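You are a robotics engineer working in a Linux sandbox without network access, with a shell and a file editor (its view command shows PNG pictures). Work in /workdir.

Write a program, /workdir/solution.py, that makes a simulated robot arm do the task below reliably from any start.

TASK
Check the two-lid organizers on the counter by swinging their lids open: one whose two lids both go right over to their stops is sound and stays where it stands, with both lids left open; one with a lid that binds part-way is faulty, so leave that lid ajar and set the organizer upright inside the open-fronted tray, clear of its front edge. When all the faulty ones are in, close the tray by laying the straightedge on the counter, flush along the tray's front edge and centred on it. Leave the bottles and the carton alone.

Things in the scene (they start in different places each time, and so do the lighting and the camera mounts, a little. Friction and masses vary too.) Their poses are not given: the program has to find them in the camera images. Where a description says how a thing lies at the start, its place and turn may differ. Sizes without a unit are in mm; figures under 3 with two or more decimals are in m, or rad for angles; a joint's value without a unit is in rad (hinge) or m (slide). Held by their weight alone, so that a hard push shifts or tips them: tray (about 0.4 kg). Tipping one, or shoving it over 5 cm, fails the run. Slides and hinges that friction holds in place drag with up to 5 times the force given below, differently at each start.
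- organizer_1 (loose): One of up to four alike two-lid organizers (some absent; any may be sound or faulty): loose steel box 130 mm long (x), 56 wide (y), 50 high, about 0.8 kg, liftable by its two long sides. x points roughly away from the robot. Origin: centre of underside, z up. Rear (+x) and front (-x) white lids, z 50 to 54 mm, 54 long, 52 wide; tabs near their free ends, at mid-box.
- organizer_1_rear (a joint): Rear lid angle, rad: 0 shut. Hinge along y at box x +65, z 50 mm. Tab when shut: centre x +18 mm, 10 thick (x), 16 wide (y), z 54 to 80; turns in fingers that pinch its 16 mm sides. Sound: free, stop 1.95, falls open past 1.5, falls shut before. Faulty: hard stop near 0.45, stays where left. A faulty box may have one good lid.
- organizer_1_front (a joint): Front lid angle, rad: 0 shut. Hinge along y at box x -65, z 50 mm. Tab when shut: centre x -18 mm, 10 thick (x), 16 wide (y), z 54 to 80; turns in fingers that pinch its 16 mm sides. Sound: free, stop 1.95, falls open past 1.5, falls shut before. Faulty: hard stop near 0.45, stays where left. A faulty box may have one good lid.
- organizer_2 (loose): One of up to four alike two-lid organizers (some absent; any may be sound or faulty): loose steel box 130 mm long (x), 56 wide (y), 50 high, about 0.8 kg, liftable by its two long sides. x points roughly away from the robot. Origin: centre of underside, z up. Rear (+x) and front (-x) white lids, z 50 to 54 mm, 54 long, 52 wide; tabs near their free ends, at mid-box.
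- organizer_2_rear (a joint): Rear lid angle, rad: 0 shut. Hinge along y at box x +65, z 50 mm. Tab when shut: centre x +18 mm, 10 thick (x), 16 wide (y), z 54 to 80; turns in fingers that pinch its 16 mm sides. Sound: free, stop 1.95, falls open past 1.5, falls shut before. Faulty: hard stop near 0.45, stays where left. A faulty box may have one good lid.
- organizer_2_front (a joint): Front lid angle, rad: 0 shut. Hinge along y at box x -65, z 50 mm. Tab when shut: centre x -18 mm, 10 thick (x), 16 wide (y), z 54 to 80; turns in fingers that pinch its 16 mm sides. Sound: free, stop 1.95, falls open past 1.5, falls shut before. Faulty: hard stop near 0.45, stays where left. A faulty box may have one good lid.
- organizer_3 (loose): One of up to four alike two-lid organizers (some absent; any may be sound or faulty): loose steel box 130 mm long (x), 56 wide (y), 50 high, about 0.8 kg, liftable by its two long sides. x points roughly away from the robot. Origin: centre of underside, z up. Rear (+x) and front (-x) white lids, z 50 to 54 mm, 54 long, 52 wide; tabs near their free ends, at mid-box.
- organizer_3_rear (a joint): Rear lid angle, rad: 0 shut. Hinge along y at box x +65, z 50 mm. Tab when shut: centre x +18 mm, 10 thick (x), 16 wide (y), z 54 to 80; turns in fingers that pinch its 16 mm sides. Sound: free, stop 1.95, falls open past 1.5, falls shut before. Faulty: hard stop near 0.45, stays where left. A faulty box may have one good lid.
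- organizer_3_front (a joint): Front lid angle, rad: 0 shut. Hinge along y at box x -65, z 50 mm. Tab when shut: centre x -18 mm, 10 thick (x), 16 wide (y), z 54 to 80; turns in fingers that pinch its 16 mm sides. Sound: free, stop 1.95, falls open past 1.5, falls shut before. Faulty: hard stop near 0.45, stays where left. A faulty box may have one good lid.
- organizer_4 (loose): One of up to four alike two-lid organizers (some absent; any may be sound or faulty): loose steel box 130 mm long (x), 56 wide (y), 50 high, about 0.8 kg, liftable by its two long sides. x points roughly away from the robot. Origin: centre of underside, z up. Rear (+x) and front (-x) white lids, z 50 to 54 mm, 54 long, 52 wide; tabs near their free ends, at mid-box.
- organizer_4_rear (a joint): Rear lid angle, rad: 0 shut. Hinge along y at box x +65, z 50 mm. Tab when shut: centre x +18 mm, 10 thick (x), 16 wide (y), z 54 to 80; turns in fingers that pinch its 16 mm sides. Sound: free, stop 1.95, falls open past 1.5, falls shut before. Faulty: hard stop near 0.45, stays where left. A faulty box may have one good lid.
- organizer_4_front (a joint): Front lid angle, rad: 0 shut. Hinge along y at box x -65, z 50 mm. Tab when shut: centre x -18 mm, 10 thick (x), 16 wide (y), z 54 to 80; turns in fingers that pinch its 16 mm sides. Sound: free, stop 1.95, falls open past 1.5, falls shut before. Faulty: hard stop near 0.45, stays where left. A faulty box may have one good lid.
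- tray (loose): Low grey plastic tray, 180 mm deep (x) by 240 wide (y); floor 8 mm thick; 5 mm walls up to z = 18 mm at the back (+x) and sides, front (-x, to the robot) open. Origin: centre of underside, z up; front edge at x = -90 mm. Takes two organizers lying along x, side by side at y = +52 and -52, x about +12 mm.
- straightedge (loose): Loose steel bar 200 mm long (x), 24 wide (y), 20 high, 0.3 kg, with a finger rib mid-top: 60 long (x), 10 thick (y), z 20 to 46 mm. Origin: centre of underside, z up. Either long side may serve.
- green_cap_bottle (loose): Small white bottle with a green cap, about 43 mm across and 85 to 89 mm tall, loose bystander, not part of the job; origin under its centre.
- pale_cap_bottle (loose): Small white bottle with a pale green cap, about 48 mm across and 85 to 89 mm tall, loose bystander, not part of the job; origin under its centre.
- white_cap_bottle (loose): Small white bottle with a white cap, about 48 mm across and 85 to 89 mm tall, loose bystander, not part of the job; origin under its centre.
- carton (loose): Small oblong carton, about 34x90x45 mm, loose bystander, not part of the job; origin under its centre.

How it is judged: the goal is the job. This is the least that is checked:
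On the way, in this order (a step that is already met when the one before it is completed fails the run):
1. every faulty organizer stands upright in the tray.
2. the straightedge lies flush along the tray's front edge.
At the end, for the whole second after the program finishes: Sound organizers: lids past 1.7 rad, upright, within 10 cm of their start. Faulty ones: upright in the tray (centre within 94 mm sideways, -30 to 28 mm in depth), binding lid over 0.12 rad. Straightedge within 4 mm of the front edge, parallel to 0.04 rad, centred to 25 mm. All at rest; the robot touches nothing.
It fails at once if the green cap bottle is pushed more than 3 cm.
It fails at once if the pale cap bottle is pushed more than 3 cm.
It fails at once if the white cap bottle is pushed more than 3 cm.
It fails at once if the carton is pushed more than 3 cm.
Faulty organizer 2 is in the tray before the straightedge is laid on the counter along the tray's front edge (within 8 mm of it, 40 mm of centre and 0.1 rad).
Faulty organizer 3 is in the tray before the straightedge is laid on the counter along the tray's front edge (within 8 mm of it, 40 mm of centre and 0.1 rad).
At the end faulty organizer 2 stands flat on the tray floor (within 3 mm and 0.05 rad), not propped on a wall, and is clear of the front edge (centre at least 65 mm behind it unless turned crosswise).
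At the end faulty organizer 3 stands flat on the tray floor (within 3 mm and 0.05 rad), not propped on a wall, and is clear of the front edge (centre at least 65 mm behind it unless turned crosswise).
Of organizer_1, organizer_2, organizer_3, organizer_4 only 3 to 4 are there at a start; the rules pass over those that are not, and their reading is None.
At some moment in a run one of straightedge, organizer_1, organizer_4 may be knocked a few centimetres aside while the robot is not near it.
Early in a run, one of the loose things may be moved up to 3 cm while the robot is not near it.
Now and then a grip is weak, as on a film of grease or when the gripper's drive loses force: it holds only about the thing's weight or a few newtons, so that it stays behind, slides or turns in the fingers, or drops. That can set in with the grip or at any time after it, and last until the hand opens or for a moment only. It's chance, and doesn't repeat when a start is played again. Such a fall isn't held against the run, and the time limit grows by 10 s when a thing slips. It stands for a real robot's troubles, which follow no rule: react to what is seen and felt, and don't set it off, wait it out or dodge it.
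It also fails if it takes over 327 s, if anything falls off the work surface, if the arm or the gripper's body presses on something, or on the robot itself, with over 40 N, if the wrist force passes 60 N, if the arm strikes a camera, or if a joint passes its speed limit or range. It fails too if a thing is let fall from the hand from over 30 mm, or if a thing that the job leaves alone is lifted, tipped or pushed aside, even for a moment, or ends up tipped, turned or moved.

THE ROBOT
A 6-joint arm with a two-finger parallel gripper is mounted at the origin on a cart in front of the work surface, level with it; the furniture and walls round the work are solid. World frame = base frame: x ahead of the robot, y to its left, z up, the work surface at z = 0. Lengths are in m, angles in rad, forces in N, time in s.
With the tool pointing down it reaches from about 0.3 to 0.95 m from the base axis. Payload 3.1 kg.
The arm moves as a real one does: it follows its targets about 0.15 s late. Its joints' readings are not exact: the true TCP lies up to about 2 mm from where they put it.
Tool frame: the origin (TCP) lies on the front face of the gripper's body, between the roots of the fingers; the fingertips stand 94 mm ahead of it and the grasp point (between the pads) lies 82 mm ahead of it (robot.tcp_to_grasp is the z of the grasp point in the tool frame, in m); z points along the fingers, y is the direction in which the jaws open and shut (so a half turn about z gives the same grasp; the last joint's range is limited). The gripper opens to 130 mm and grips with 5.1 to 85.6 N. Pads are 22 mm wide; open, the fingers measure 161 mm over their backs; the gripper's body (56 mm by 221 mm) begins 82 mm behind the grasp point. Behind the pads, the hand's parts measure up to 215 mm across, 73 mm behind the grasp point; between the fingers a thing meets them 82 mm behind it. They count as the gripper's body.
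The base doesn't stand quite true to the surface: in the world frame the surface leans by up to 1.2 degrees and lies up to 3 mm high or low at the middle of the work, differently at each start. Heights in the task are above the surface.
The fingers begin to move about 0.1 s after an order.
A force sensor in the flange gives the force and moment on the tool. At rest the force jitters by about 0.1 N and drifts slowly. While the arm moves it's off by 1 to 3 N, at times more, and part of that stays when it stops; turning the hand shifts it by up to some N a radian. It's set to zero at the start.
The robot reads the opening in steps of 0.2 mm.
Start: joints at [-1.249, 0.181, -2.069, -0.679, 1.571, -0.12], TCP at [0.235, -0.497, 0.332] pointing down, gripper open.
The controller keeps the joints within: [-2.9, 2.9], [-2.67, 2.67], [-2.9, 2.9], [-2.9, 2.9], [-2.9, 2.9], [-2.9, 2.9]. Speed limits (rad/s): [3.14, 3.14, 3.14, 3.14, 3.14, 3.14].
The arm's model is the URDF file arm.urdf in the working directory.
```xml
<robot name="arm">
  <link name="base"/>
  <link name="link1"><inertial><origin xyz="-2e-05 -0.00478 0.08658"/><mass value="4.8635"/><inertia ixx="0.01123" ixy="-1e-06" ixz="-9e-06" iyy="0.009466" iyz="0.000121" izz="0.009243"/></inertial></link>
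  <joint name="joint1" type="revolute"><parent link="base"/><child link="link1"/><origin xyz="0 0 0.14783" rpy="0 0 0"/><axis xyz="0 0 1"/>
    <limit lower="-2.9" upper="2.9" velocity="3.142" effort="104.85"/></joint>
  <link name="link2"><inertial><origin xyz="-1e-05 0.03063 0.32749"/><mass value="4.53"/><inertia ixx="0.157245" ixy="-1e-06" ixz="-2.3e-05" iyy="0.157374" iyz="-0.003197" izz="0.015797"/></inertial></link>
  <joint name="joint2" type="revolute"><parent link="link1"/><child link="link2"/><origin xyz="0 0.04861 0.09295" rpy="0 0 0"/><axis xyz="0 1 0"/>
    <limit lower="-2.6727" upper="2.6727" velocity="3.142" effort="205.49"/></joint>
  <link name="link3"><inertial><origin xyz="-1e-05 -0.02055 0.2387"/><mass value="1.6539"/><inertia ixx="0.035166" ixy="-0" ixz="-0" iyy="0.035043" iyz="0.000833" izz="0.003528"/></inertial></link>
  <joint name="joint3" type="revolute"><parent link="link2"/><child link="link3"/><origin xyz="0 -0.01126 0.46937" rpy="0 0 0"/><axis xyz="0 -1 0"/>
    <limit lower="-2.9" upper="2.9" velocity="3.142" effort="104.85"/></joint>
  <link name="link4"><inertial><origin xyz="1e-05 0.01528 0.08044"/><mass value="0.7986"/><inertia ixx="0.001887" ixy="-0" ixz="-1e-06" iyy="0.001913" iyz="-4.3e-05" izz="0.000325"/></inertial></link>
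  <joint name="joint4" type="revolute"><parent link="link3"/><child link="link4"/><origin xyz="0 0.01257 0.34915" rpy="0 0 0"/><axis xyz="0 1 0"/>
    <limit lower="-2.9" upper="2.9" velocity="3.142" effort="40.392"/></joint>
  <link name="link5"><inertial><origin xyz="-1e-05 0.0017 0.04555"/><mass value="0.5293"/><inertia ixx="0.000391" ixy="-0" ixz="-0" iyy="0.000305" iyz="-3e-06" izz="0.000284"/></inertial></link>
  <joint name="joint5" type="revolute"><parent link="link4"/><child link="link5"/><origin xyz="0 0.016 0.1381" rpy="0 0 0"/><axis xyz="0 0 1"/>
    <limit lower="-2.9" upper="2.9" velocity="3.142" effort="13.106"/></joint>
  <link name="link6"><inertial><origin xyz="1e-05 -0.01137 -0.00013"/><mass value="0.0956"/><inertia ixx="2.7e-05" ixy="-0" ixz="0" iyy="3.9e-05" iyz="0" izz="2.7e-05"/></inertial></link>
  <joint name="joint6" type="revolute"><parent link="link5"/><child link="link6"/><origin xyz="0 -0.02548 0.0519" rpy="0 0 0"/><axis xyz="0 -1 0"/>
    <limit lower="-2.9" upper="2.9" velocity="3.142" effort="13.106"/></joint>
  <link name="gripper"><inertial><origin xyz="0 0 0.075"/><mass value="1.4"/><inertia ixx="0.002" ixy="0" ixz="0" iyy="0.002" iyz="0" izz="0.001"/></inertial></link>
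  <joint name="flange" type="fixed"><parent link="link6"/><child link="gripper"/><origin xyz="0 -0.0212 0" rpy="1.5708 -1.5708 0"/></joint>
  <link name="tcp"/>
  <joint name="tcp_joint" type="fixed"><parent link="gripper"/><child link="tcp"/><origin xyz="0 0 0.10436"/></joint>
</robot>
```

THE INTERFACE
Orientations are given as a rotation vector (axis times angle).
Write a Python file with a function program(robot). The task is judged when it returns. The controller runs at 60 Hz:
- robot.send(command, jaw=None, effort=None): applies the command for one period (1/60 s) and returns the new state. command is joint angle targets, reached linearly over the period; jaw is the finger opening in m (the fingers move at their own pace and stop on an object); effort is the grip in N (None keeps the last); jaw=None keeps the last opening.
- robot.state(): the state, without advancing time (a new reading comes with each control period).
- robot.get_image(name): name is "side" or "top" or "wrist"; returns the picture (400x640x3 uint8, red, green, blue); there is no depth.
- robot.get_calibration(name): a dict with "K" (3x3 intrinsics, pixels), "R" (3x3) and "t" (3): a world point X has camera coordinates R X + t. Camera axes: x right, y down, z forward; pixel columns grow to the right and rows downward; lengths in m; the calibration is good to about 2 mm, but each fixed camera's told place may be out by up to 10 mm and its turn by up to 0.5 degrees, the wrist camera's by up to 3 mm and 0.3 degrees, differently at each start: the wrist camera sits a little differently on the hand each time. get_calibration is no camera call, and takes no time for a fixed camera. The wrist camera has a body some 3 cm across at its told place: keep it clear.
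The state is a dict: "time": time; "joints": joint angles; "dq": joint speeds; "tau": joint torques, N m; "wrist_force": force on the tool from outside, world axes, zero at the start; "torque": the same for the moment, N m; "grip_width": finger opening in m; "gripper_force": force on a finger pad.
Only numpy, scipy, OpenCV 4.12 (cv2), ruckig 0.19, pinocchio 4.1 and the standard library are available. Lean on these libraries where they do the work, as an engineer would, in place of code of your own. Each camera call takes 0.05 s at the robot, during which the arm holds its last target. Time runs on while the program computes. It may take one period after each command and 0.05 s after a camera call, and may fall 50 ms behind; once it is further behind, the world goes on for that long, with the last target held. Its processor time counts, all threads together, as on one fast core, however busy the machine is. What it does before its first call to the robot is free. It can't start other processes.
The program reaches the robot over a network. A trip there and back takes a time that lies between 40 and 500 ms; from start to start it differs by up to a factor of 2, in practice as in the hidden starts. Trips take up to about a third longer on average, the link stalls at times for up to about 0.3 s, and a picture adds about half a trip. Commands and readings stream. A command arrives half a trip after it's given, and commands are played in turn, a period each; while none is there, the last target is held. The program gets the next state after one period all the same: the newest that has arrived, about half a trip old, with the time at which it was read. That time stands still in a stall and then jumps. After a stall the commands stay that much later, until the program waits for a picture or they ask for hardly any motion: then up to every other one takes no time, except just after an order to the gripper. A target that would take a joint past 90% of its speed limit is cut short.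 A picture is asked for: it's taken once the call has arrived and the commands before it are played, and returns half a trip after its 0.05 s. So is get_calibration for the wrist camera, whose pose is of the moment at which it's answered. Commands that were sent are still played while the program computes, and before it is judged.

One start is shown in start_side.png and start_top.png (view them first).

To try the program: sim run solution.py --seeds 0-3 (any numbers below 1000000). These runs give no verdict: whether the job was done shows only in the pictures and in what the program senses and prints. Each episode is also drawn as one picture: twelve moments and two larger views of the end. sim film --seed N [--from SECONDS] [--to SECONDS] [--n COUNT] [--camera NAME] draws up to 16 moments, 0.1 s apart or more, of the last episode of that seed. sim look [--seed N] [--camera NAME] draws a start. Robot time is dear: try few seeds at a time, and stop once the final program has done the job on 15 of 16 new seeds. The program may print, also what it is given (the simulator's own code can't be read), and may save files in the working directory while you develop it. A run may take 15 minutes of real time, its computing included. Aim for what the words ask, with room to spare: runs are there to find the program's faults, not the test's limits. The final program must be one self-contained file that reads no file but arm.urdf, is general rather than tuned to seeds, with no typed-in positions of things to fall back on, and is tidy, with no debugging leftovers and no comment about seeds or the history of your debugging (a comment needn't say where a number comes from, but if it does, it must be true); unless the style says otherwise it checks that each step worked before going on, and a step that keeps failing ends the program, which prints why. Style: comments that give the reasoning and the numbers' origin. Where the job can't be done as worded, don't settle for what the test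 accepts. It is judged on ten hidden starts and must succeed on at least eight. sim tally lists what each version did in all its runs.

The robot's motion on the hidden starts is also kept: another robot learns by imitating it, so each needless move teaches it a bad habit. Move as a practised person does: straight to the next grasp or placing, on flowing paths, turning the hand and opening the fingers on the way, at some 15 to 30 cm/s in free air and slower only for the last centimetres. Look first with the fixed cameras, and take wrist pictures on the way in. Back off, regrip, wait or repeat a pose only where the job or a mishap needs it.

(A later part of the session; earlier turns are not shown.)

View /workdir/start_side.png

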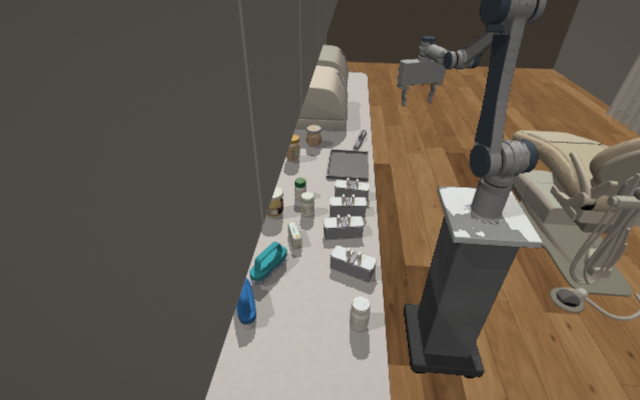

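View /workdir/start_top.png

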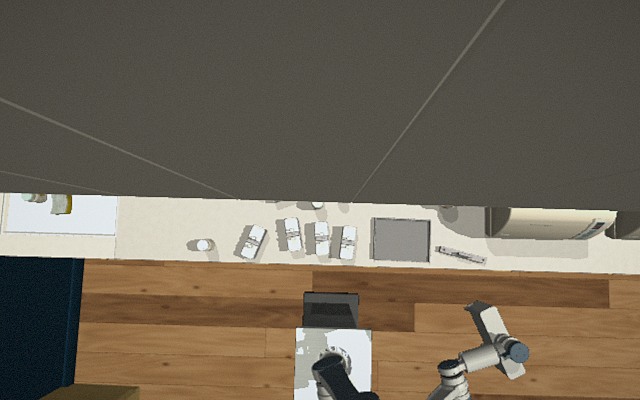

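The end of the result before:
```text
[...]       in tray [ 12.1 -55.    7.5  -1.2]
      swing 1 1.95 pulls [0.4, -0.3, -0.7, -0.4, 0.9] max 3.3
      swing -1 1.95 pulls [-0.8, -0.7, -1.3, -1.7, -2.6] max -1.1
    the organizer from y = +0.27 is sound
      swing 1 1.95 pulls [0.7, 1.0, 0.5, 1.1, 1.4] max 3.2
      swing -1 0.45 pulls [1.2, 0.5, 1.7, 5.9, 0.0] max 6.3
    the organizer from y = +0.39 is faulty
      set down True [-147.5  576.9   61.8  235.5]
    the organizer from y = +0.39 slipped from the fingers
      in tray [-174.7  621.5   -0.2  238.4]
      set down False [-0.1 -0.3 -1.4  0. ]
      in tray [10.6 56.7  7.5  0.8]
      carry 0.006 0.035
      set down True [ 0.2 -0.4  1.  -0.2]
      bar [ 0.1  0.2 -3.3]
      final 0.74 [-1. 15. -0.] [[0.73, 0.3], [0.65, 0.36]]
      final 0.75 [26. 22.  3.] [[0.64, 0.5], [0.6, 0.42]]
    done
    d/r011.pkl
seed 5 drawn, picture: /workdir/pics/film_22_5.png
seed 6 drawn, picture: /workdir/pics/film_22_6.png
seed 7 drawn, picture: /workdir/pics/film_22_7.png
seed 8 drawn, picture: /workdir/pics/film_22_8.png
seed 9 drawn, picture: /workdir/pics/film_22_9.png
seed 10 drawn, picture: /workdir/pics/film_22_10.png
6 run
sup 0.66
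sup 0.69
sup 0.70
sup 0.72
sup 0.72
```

```bash
cd /workdir; sed -n '/^seed 8: /,/^seed 9: /p' o.txt | grep see; sed -n '/^seed 5: /,/^seed 6: /p' o.txt | tail -12; sim film --seed 8 --from 36.5 --to 39.3 --n 8 --camera wrist; python3 show.py 8 $(python3 -c "
from show import *
n=len(load(8)['V']);print(n-2,n-1)")
```

View /workdir/pics/film_22_8.png

View /workdir/m.png

```text
seed 8: stopped at 39.27 s: the force at the wrist passed 60 N (39.27 s, 3.23 s of it while the program computed)
      see organizer from y = -0.10 t=5.6 sup 0.78 [ 538.7  -91.6   -3.2 -129.3] moved [ 2.7  9.4 -3.2 -9.3]
      see organizer from y = -0.10 t=15.7 sup 0.79 [ 538.9  -91.9   -1.6 -129.4] moved [ 0.2 -0.4  1.1 -0.5]
      see organizer from y = +0.09 t=17.5 sup 0.83 [ 556.8  129.4   -3.2 -248.2] moved [ 2.8 44.4 -1.2 -8.2]
      see organizer from y = +0.09 t=27.3 sup 0.81 [ 556.7  128.7   -1.7 -247.8] moved [-0.1 -0.6  1.2  0. ]
      see organizer from y = +0.18 t=28.6 sup 0.79 [ 514.2  199.2   -3.8 -211.5] moved [-0.8 15.2 -0.7 28.5]
      see organizer from y = +0.18 t=37.7 sup 0.72 [ 508.8  199.3   -4.2 -219.6] moved [ -5.4   0.3  -0.7 -10.7]
seed 9: ran (75.77 s, 4.62 s of it while the program computed)
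      in tray [10.6 55.7  7.4  0.9]
      see straightedge t=66.8 sup 0.78 [ 462.8 -473.9  -28.6 1587.5] moved [  1.6  -2.1 -18.1   8.1]
      carry 0.006 0.035
      set down False [-0.   0.  -1.2 -0.1]
      see straightedge t=75.2 sup 0.89 [  524.9  -259.5   -25.5 -1617.6] moved [ -0.1   9.3 -11.   -3.2]
      see tray t=75.2 sup 0.80 [ 624.4 -273.1   -6.6  -29.4] moved [-2.3 -0.9  3.9 15.2]
      bar [  1.8  12.5 -15.8]
      final 0.81 [ 3.  1. -7.] [[0.74, 0.38], [0.62, 0.42]]
      final 0.83 [  9. -20.  -3.] [[0.77, 0.33], [0.8, 0.26]]
    done
    d/r008.pkl
seed 6: ran (65.78 s, 4.39 s of it while the program computed)
picture: /workdir/pics/part_1_8.png
```

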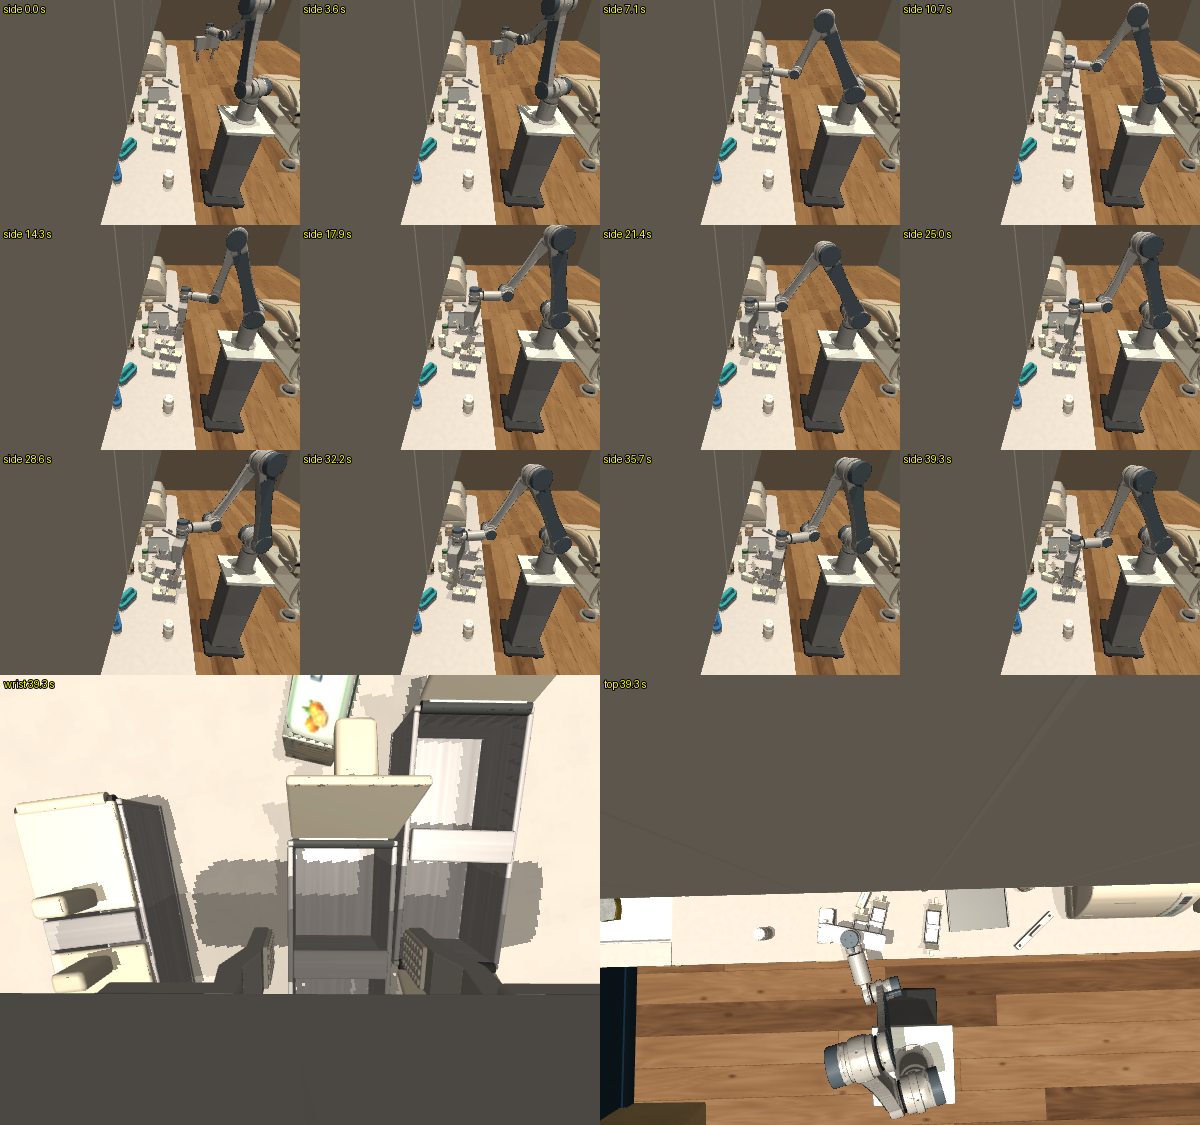

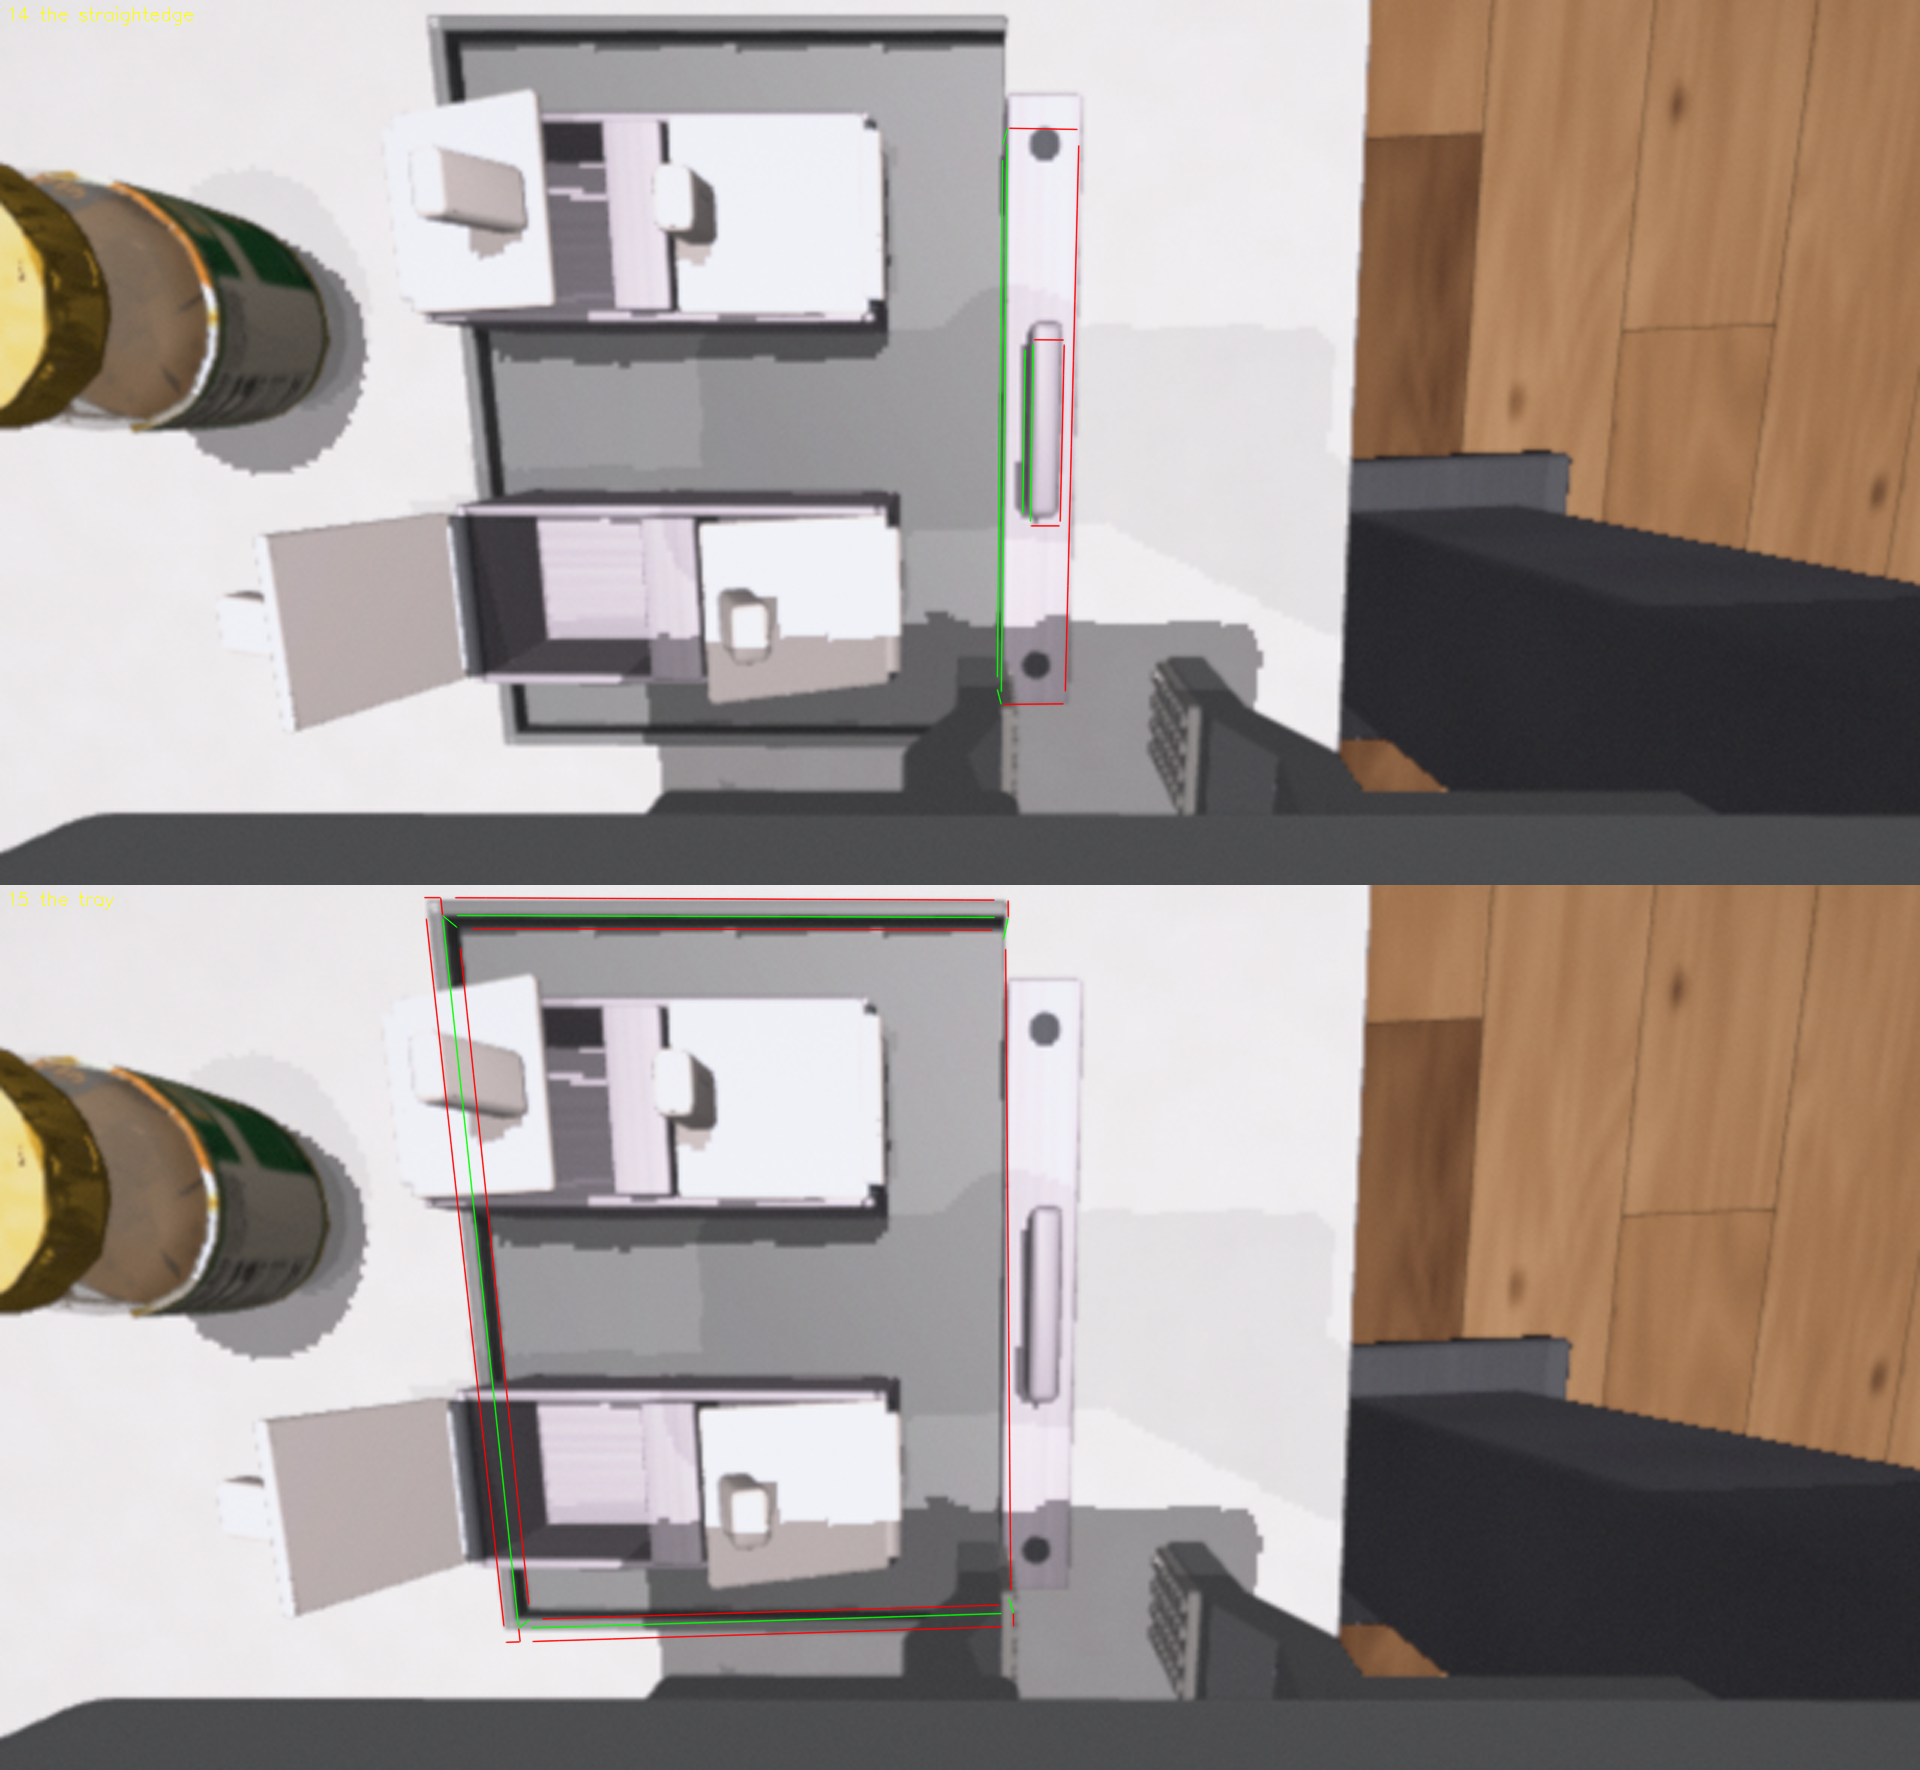

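```bash
cd /workdir; cat > st.py <<'E'
from show import *
import glob
pre=[];post=[];bd=[]
for r in range(int(sys.argv[1]),len(glob.glob('d/r*.pkl'))):
    for T in load(r)['T']:
        T=np.array(T)
        if len(T) and T.shape[1]==9:
            un=np.median(T[5:,3]+np.convolve(T[:,6],np.ones(5)/5)[5:len(T)]); p=un-T[:,6]; p12=np.convolve(p,np.ones(14)/14)[:len(p)]
            k=np.argmax(T[:,2]>.62) if (T[:,2]>.62).any() else len(T)
            a=(T[:,2]>.45)&(np.arange(len(T))<=k)
            if not a.any(): continue
            if T[-1,1]>1.5: pre.append(T[a,3].max()); post.append(p12[(T[:,2]>.62)&(T[:,2]<1.2)].max())
            else: bd.append((round(T[a,3].max(),1),round(T[np.argmax(a&(T[:,3]>4)),2],2)))
print(len(pre),np.round(np.sort(pre)[-6:],1),np.round(np.sort(post)[-6:],1)); print(np.array(sorted(bd)).T)
E
python3 st.py 3
python3 - <<'E'
from ed import *
rep("            pull = unloaded - arm.upward_force(5)\n","            # Speeding up jolts the reading, so from there on it is averaged for longer.\n            pull = unloaded - arm.upward_force(14 if verdict == OPEN else 5)\n")
rep("pull > limit + (verdict == OPEN):","pull > limit:")
# depth prior
rep("""    def rest(self, pose""",'''    def doubt(self, pose):
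        """How far from this plane a picture may put the underside of a thing at `pose` (one sigma)."""
        row = self._row(*pose.translation[:2])
        return np.sqrt(row @ np.linalg.solve(self.information, row) + self.NOISE ** 2)

    def rest(self, pose''')
rep("""    def __init__(self):
        self.information""","""    NOISE = 1.5 * MM    # of a height judged from one wrist picture

    def __init__(self):
        self.information""")
rep("row, noise = self._row(*point[:2]), 1.5 * MM","row = self._row(*point[:2])")
rep("/ noise ** 2","/ self.NOISE ** 2")
rep("def locate(view, thing, guess, others, reach, turn, propped=False):","def locate(view, thing, guess, others, reach, turn, doubt=5 * MM):")
rep('''`turn` of `guess`; returns (support, pose)."""''','''`turn` of `guess`, whose height is good to
    about `doubt`; returns (support, pose). A propped thing may also lean."""''')
between("    sigma = [1, 1, 0.03","def lid_angle",'''    lean = 0.3 if thing.propped else 0.008
    reaches = (5, 4, 3) * thing.propped + (2.5, 2, 1.4, 1, 1, 1)
    found = []
    for start in starts:
        edges = outline(blocks, start, view, hiding)
        ray = start.translation - view.camera.translation
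        # Thin parallel edges make false fits a few mm nearer or farther, so start at three depths.
        for rise in (-doubt, 0, doubt) if doubt > MM else (0,):
            pose = view.fit(edges, pose_at(*ray * rise / ray[2]) * start, start,
                            [1, 1, doubt, lean, lean, 1], reaches)
            surprise = (pose.translation[2] - guess.translation[2]) / max(doubt, MM)
            found.append((view.support(edges, pose) - 0.01 * surprise ** 2, pose))
    return max(found, key=lambda fit: fit[0])


''')
rep("def best_fit(self, view, thing, guesses, reach, turn, propped, enough):","def best_fit(self, view, thing, guesses, reach, turn, enough):")
rep("        fits = []\n        for angles","""        # The bar's outline says too little about its distance: it is taken to lie on the counter.
        doubt = 0.015 if thing.propped else 0.3 * MM if thing is self.bar else self.counter.doubt(thing.pose)
        fits = []
        for angles""")
rep("reach, turn, propped), trial.lids))","reach, turn, doubt), trial.lids))")
rep("if len(fits) > 1 or propped else 0","if len(fits) > 1 or thing.propped else 0")
rep("reach, turn, thing.propped, 0.6)","reach, turn, 0.6)")
between("        guesses = [self.counter.rest(thing.pose, height)","        LOG.append((view, thing.shape(), thing.pose, 'search'))",'''        turn = 1.5 if thing is self.bar else 0.9
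        thing.propped = False
        level = self.best_fit(view, thing, [self.resting(thing, thing.pose)], 0.11, turn, 0.68)
        support, pose, lids = level
        if support < 0.68:
            thing.propped = True
            guesses = [self.counter.rest(thing.pose, height) for height in (0.01, 0.035, 0.06)]
            support, pose, lids = self.best_fit(view, thing, guesses, 0.11, turn, 0.68)
            above = pose.translation[2] - self.resting(thing, pose).translation[2]
            thing.propped = support > level[0] and (lean_of(pose) > 0.08 or above > 12 * MM)
            support, pose, lids = max(level, (support, pose, lids), key=lambda fit: fit[0])
        thing.pose, thing.lids = pose, lids
''')
between("        above = thing.pose.translation[2] - self.resting","        self.arm.move(Leg(self.hover(thing, 0.055, 0.17)))\n        view","")
between("            # One picture gives depth","            pose = view.fit(outline(thing",'''            # The counter's plane pools the heights seen; a raised lid's angle is too unsure to judge one by.
            if thing is not self.bar and not any(lids.values()):
                self.counter.add(pose.translation - [0, 0, self.floor_under(thing, pose)])
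''')
rep("0.04, 0.1) for _, pose in found)","0.04, 0.1, 8 * MM) for _, pose in found)")
# tray survey
between("        score, self.tray.pose = survey","        shut = {FRONT",'''        def support(thing, pose):
            # Fitted closely, the real things were measured at 0.7 or more, look-alikes at 0.5 or less.
            s = np.mean([locate(view, thing, pose, self.boxes, 0.021, 0.08, MM)[0] for view in self.fixed])  #DEV
            print('survey', thing.name, round(s, 2), np.round(hand_pose(pose), 3)); return s  #DEV
            return np.mean([locate(view, thing, pose, self.boxes, 0.021, 0.08, MM)[0] for view in self.fixed])

        found = survey(self.fixed, TRAY, spread(0.3, 0.06), 3)
        self.tray.pose = next((pose for pose in found if support(self.tray, pose) > 0.6), found[0])
''')
between("        for _, pose in survey(self.fixed, sample","                self.boxes.append(",'''        for pose in survey(self.fixed, sample.shape(), spread(0.72, 0.12), 5, [(self.tray.pose, (0.10, 0.13))]):
            if len(self.boxes) < 4 and support(sample, pose) > 0.6:
''')
rep("for _, pose in found)","for pose in found)")
rep("""        print('bar', [(round(float(s), 2), np.round(hand_pose(p), 3).tolist()) for s, p in found])  #DEV
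""","")
rep("next((pose for support, pose in fits if support > 0.65), found[0][1])","next((pose for score, pose in fits if score > 0.62), found[0])\n        print('bar', np.round(hand_pose(self.bar.pose), 3), np.round(hand_pose(found[0]), 3))  #DEV")
rep("result.append((total[k, i, j], pose))","result.append(pose)")
rep("likeliest (score, pose) of","likeliest poses of")
# clearance
rep("    # ------------------------------------------------------------------------------ the tray\n",'''    def is_clear(self, thing, points, poses, margin):
        """Whether points of a thing's frame stay `margin` away from everything else known, at all these poses."""
        swept = np.vstack([transform(pose, points) for pose in poses])
        return not any((np.abs(transform(b.pose.inverse(), swept)) < b.half + margin).all(1).any()
                       for other in self.others(thing) for b in placed(other.shape(), other.pose))

    def make_room(self, view, box):
        """A knock or a fall may have left a neighbour where a finger has to go. If so, slide the
        faulty organizer clear by its tab: the shortest way, and not back towards the bottles."""
        for other in self.boxes:
            if other is not box and np.linalg.norm(other.pose.translation - box.pose.translation) < 0.19:
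                self.see(view, other, 0.06, 0.4)
        if self.is_clear(box, GRASP_ROOM, [box.pose], 1.5 * MM):
            return
        for dx, dy in sorted(grid(np.arange(-0.06, 0.001, 0.01), spread(0.04, 0.005)), key=np.linalg.norm):
            way = [box.pose * pose_at(share * dx, share * dy, 0) for share in (0.3, 0.65, 1)]
            walls = np.abs(transform(self.tray.pose.inverse() * way[-1], FOOTPRINT)[:, :2]) < [92 * MM, 122 * MM]
            if (way[-1].translation[0] > SURVEY_X[0] + 0.02 and walls.all(1).any() <= bool(self.floor_under(box, box.pose))
                    and self.is_clear(box, GRASP_ROOM, way[-1:], 5 * MM) and self.is_clear(box, FOOTPRINT, way, -MM)):
                break
        else:
            raise Failed(f'there is no room for the fingers round {box.name}')
        print(f'sliding {box.name} clear of its neighbour')
        print('  by', dx, dy)  #DEV
        arm = self.arm
        end = min(box.lids, key=lambda end: (box.lids[end] == OPEN, -box.lids[end]))    # the ajar lid, if any
        tab, arm.jaw = self.tab_pose(box, end, box.lids[end]), TAB_JAW
        if self.come_down(Leg(raised(tab, 0.035)), Leg(tab, SLOW)) and arm.grip(TAB_WIDTH, CARRY_EFFORT):
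            box.pose = way[-1]
            arm.move(Leg(self.tab_pose(box, end, box.lids[end]), SLOW))
        self.let_go(box, TAB_JAW)
        view = self.find(box, 0.04, 0.3)
        self.read_lids(view, box)
        return view

    # ------------------------------------------------------------------------------ the tray
''')
rep("FLUSH_X = TRAY","""# Points in an organizer's frame: its rim, and the space that the open fingers and the box pass on the
# way down and up. A finger is 10 mm thick up to 29 mm from its tip and 17 mm higher up (see hand_outline).
FOOTPRINT = grid(spread(65, 13), (-27, 0, 27), (30,)) * MM
GRASP_ROOM = np.vstack([grid((-11, 0, 11), (-43, -34, 34, 43), range(26, 112, 6)),
                        grid((-11, 0, 11), (-50, 50), range(64, 112, 6)),
                        grid(spread(65, 13), (-24, 0, 24), range(62, 112, 6))]) * MM
# Points in the straightedge's frame: the bar, its rib and the fingers on it.
HELD_BAR = np.vstack([grid(spread(100, 10), (-12, 12), (0, 20)), grid((-30, 0, 30), (0,), (46,)),
                      grid((-11, 11), (-22, 0, 22), range(26, 112, 14))]) * MM
FLUSH_X = TRAY""")
rep("""        if self.is_clear(box, GRASP_ROOM, [box.pose], 1.5 * MM):
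            return
""","""        if self.is_clear(box, GRASP_ROOM, [box.pose], 1.5 * MM):
            return None
""")
between("    def put_in_tray","            self.read_lids(view, box)\n            if self.floor",'''    def put_in_tray(self, box):
        for _ in range(TRIES + 1):
            if not self.make_room(self.arm.last_view, box):
                continue
            view = self.stow(box)
''')
rep("self.make_room(self.arm.last_view, box)","self.has_room(box)")
rep("def make_room(self, view, box):","def has_room(self, box):")
rep("""a finger has to go. If so, slide the
        faulty organizer clear by its tab: the shortest way, and not back towards the bottles.\"\"\"
""","""a finger has to go. If so, slide the faulty
        organizer clear by its tab, the shortest way but not back towards the bottles, and return False.\"\"\"
""")
rep("self.see(view, other, 0.06, 0.4)","self.see(self.arm.view, other, 0.06, 0.4)")
rep("            return None\n        for dx","            return True\n        for dx")
rep("""        view = self.find(box, 0.04, 0.3)
        self.read_lids(view, box)
        return view
""","""        self.read_lids(self.find(box, 0.04, 0.3), box)
        return False
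""")
rep("self.first_view = self.view_of(image)","self.view = self.view_of(image)    # the latest wrist picture")
rep("self.arm.first_view","self.arm.view")
rep("        return self.view_of(self.robot.get_image('wrist'), covered)","        self.view = self.view_of(self.robot.get_image('wrist'), covered)\n        return self.view")
rep("Leg(raised(grasp, 0.025)), Leg(grasp, SLOW)","Leg(raised(grasp, 0.03)), Leg(grasp, SLOW)")
between("    def way_is_clear","    def lay_bar",'''    def way_is_clear(self, *stops):
        """Whether the held straightedge passes every organizer by 1 cm on its way through these hand poses."""
        poses = [pose_at(*raised(pose, -GRASP_HEIGHT))
                 for a, b in itertools.pairwise(stops) for pose in np.linspace(a, b, 30)]
        return self.is_clear(self.bar, HELD_BAR, poses, 0.01)

''')
between("        def at(gap, height=0.0):","        # Having felt the counter",'''        def at(gap, height=0.0, y=0.0):
            return hand_pose(self.counter.rest(self.tray.pose), FLUSH_X - gap, y, GRASP_HEIGHT + height, turn)

        # Keep low if the organizers allow: straight there, or lined up first and in along the tray's front.
        up, over = raised(grasp, LOW_CARRY), at(6 * MM, LOW_CARRY)
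        lined_up = at(6 * MM, LOW_CARRY, 0.7 * self.tray.pose.actInv(grasp[:3])[1])
        stops = next((s for s in ([up, over], [up, lined_up, over]) if not bar.propped and self.way_is_clear(*s)), None)
        if stops is None:    # over the top, and down 22 mm out, past any open front lid's tab
            high = at(22 * MM, HIGH_CARRY)
            stops = [np.r_[grasp[:2], max(high[2], up[2]), grasp[3]], high, at(22 * MM, LOW_CARRY)]
        print('  carry', len(stops), np.round(stops[0][2], 3))  #DEV
        way = [Leg(stop, blend=0.8) for stop in stops] + [Leg(at(4 * MM, 0.018))]
''')
save()
E
sh mk.sh; sim run dev.py --seeds 8 > o.txt;sim run dev.py --seeds 5 >> o.txt; grep -v '^ *lid' o.txt | grep -v swing
```

```text
47 [1.2 1.2 1.2 1.3 1.8 2.1] [3.  3.3 3.6 3.6 3.9 4.1]
[[5.1  6.1  6.1  6.3  6.7  6.7  6.7  6.9  7.   7.   7.2  7.2  7.3  7.6
  7.7  7.9  8.2  8.2 ]
 [0.48 0.54 0.56 0.56 0.54 0.56 0.59 0.46 0.54 0.55 0.54 0.56 0.46 0.54
  0.52 0.52 0.52 0.52]]
seed 8: ran (92.78 s, 6.19 s of it while the program computed)
  peaks (forces smoothed over 0.04 s; joint_speed as a share of its limit): {'wrist_N': 31.56, 'joint_speed': 0.37}
  printed:
    survey the tray 0.72 [ 0.608 -0.29   0.     0.06 ]
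    survey an organizer 0.85 [ 0.515  0.184  0.    -0.24 ]
    survey an organizer 0.77 [ 0.551  0.316  0.    -0.12 ]
    survey an organizer 0.79 [ 0.536 -0.101  0.    -0.12 ]
    survey an organizer 0.78 [ 0.554  0.085  0.    -0.24 ]
    bar [ 0.511 -0.497 -0.004  2.307] [ 0.509 -0.512  0.     2.34 ]
      see organizer from y = -0.10 t=4.9 sup 0.80 [ 539.2  -91.1   -2.1 -126.5] moved [ 3.2  9.9 -2.1 -6.5]
      see organizer from y = -0.10 t=14.9 sup 0.78 [ 539.1  -91.3   -1.9 -131.3] moved [-0.2 -0.3 -0.1 -4.5]
    the organizer from y = -0.10 is sound
      see organizer from y = +0.09 t=16.6 sup 0.78 [ 553.3   96.2   -3.  -240.8] moved [-0.7 11.2 -1.7 -0.8]
      see organizer from y = +0.09 t=26.6 sup 0.79 [ 552.8   96.5   -1.9 -238. ] moved [-0.6  0.5  0.6  3.1]
    the organizer from y = +0.09 is sound
      see organizer from y = +0.18 t=28.0 sup 0.76 [ 514.5  195.3   -3.4 -251.4] moved [ -0.5  11.3  -0.6 -11.4]
      see organizer from y = +0.18 t=37.2 sup 0.70 [ 509.6  199.2   -3.8 -185.9] moved [-4.9  4.  -0.6 65.7]
    the organizer from y = +0.18 is faulty
      see organizer from y = +0.32 t=37.2 sup 0.83 [554.2 323.9  -6.  -99.8] moved [ 3.2  7.9 -2.4 20.2]
      see organizer from y = +0.09 t=37.2 sup 0.82 [ 555.4  128.5   -4.5 -253.1] moved [  2.5  32.2  -1.3 -14.7]
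    sliding the organizer from y = +0.18 clear of its neighbour
      by 1.3877787807814457e-17 0.025
      see organizer from y = +0.18 t=41.5 sup 0.79 [ 511.4  216.3   -4.1 -186.9] moved [-2.7 -7.6  0.1 -1.5]
      see organizer from y = +0.32 t=41.5 sup 0.84 [553.7 323.5  -5.6 -94.8] moved [-0.5 -0.3 -0.6  4.1]
      see organizer from y = +0.09 t=41.5 sup 0.86 [ 554.7  127.7   -3.2 -254.9] moved [-0.6 -0.7  0.4 -1.1]
    sliding the organizer from y = +0.18 clear of its neighbour
      by 1.3877787807814457e-17 0.01
      see organizer from y = +0.18 t=45.5 sup 0.79 [ 511.6  219.7   -4.7 -189.6] moved [-1.7 -6.7 -0.3 -2. ]
      see organizer from y = +0.32 t=45.5 sup 0.84 [554.2 323.7  -6.4 -98.7] moved [ 0.4  0.2 -1.1 -3.3]
      see organizer from y = +0.09 t=45.5 sup 0.86 [ 555.2  127.9   -3.  -254.3] moved [ 0.5  0.3  0.6 -0. ]
    sliding the organizer from y = +0.18 clear of its neighbour
      by 1.3877787807814457e-17 0.005
      see organizer from y = +0.18 t=49.6 sup 0.79 [ 511.4  219.3   -4.7 -188.1] moved [-1.5 -5.2 -0.1  1.3]
      see organizer from y = +0.32 t=49.6 sup 0.85 [554.  323.6  -6.3 -97.7] moved [-0.1  0.  -0.8  0.2]
      see organizer from y = +0.09 t=49.6 sup 0.86 [ 555.1  127.8   -3.2 -253.9] moved [-0.1  0.   0.5 -0.6]
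    sliding the organizer from y = +0.18 clear of its neighbour
      by 1.3877787807814457e-17 0.005
      see organizer from y = +0.18 t=53.5 sup 0.77 [ 511.9  219.3   -4.7 -192. ] moved [-0.9 -5.1 -0.  -2.6]
      see organizer from y = +0.32 t=53.5 sup 0.85 [554.1 323.8  -6.6 -97.7] moved [ 0.   0.2 -0.9 -0.2]
      see organizer from y = +0.09 t=53.5 sup 0.85 [ 555.1  128.    -3.2 -254.9] moved [-0.   0.3  0.5 -1.9]
      see tray t=59.4 sup 0.94 [ 612.1 -276.4   -1.4   56.1] moved [ 4.1 13.6 -2.  -3.9]
      set down False [-0.1 -0.2 -1.3 -0.4]
      see organizer from y = +0.18 t=63.7 sup 0.78 [ 625.7 -332.6    4.4   55.6] moved [-0.8 -1.2 -3.3 -0.5]
      see tray t=63.7 sup 0.96 [ 611.1 -276.3   -1.6   55.5] moved [-0.9  0.1 -0.9 -0.7]
      in tray [ 11.2 -56.9   8.1   0.7]
      see organizer from y = +0.32 t=67.3 sup 0.81 [554.2 323.3  -6.3 -98. ] moved [-0.  -0.4 -0.6 -0.7]
      see organizer from y = +0.32 t=72.2 sup 0.77 [ 555.4  320.9   -6.6 -117.3] moved [  1.3  -2.3  -0.7 -17.8]
    the organizer from y = +0.32 is faulty
      set down False [-0.1 -0.3 -1.3 -0.3]
      see organizer from y = +0.32 t=80.8 sup 0.82 [ 619.1 -220.5    4.6   62.5] moved [-0.2 -1.1 -1.9  6.9]
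      see tray t=80.8 sup 0.94 [ 610.8 -276.4   -1.2   57.5] moved [-0.3 -0.1 -0.2  1.9]
      in tray [11.4 55.4  7.6  5.8]
      see straightedge t=83.0 sup 0.74 [ 514.  -502.     1.2 2309.7] moved [ 2.9 -5.3  0.   2.3]
      carry 2 0.074
      set down True [ 0.  -0.9  1.8 -1.2]
      see straightedge t=90.4 sup 0.79 [  508.4  -276.6    -0.7 -1514.9] moved [-2.8  5.2 -0.  -1.8]
      see tray t=90.4 sup 0.94 [ 609.7 -276.7   -2.    54.8] moved [-1.1 -0.3 -0.9 -2.8]
      bar [1.1 5.7 2. ]
      final 0.71 [ -4. -20.   0.] [[0.76, 0.39], [0.54, 0.41]]
      final 0.78 [ -3. -17.   1.] [[0.79, 0.3], [0.8, 0.28]]
    done
    d/r012.pkl
seed 8 drawn, picture: /workdir/pics/film_23_8.png
1 run
seed 5: ran (75.79 s, 4.41 s of it while the program computed)
  peaks (forces smoothed over 0.04 s; joint_speed as a share of its limit): {'wrist_N': 17.89, 'joint_speed': 0.38}
  printed:
    survey the tray 0.7 [ 0.62  -0.263  0.    -0.06 ]
    survey an organizer 0.82 [ 0.503  0.439  0.    -0.12 ]
    survey an organizer 0.79 [ 0.566 -0.071  0.    -0.12 ]
    survey an organizer 0.79 [0.614 0.124 0.    0.48 ]
    survey an organizer 0.72 [0.503 0.346 0.    0.   ]
    bar [ 0.461 -0.472 -0.011  1.578] [ 0.467 -0.455  0.     1.62 ]
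      see organizer from y = -0.07 t=5.3 sup 0.86 [ 566.8  -79.9   -4.4 -130.7] moved [  0.8  -8.9  -4.4 -10.7]
      see organizer from y = -0.07 t=15.0 sup 0.80 [ 566.2  -80.3   -3.8 -133.3] moved [-0.6 -0.3 -0.2 -2.2]
    the organizer from y = -0.07 is sound
      see organizer from y = +0.12 t=16.7 sup 0.77 [612.  121.3  -1.5 412.4] moved [ -2.   -2.7   1.1 -67.6]
      see organizer from y = +0.12 t=21.5 sup 0.79 [613.1 122.7  -2.9 414.7] moved [ 1.2  1.4 -1.1  2.6]
    the organizer from y = +0.12 is faulty
      see tray t=26.4 sup 0.93 [ 628.6 -269.4   -7.8  -43.8] moved [ 8.6 -6.4 -3.2 16.2]
      set down True [ 0.4 -0.1 -0.7  0.1]
      see organizer from y = +0.12 t=31.2 sup 0.82 [ 637.3 -326.7   -2.   -42.2] moved [ 0.  -0.  -2.2  1.3]
      see tray t=31.2 sup 0.94 [ 626.6 -272.5   -7.9  -44.8] moved [-2.1 -3.  -0.8 -1.3]
      in tray [ 13.3 -53.5   8.3   3.2]
      see organizer from y = +0.35 t=34.9 sup 0.82 [502.8 346.6   1.7  -7.4] moved [-0.2  0.6 -0.3 -7.4]
      see organizer from y = +0.35 t=44.6 sup 0.68 [503.1 346.6   0.4  -0.3] moved [ 0.6  0.1 -1.5  7.4]
    the organizer from y = +0.35 is sound
      see organizer from y = +0.44 t=46.1 sup 0.79 [ 501.9  441.     3.6 -107. ] moved [-1.1  2.   0.4 13. ]
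      see organizer from y = +0.44 t=55.0 sup 0.73 [ 495.4  440.8    2.1 -128.1] moved [ -6.3   0.   -1.3 -25.1]
    the organizer from y = +0.44 is faulty
      see organizer from y = +0.35 t=55.0 sup 0.78 [501.8 345.2   2.5  -4.2] moved [-0.9 -1.6  0.5 -5.1]
      set down True [ 0.7 -0.1  2.7  1. ]
      see organizer from y = +0.44 t=64.1 sup 0.80 [ 640.7 -217.7   -0.2  -40.2] moved [ 0.5  0.1 -1.6  4.6]
      see tray t=64.1 sup 0.92 [ 626.9 -271.9   -7.6  -44.6] moved [ 0.3  0.6 -0.2  0.2]
      in tray [11.6 54.9  7.5  5. ]
      see straightedge t=66.2 sup 0.66 [ 463.9 -471.   -10.2 1585.7] moved [ 3.   0.5 -0.   7.4]
      carry 2 0.063
      set down True [ 0.4 -0.1  0.3 -1.4]
      see straightedge t=73.5 sup 0.80 [  524.5  -267.5    -7.3 -1616.8] moved [-2.5  0.5 -0.  -1.3]
      see tray t=73.5 sup 0.89 [ 626.  -273.1   -7.2  -44.3] moved [-0.8 -1.2  0.3  0.3]
      bar [ 0.2  1.1 -1.4]
      final 0.81 [ 3.  9. -2.] [[0.83, 0.42], [0.6, 0.42]]
      final 0.82 [  9. -18.  -2.] [[0.78, 0.29], [0.85, 0.24]]
    done
    d/r013.pkl
seed 5 drawn, picture: /workdir/pics/film_24_5.png
1 run
```

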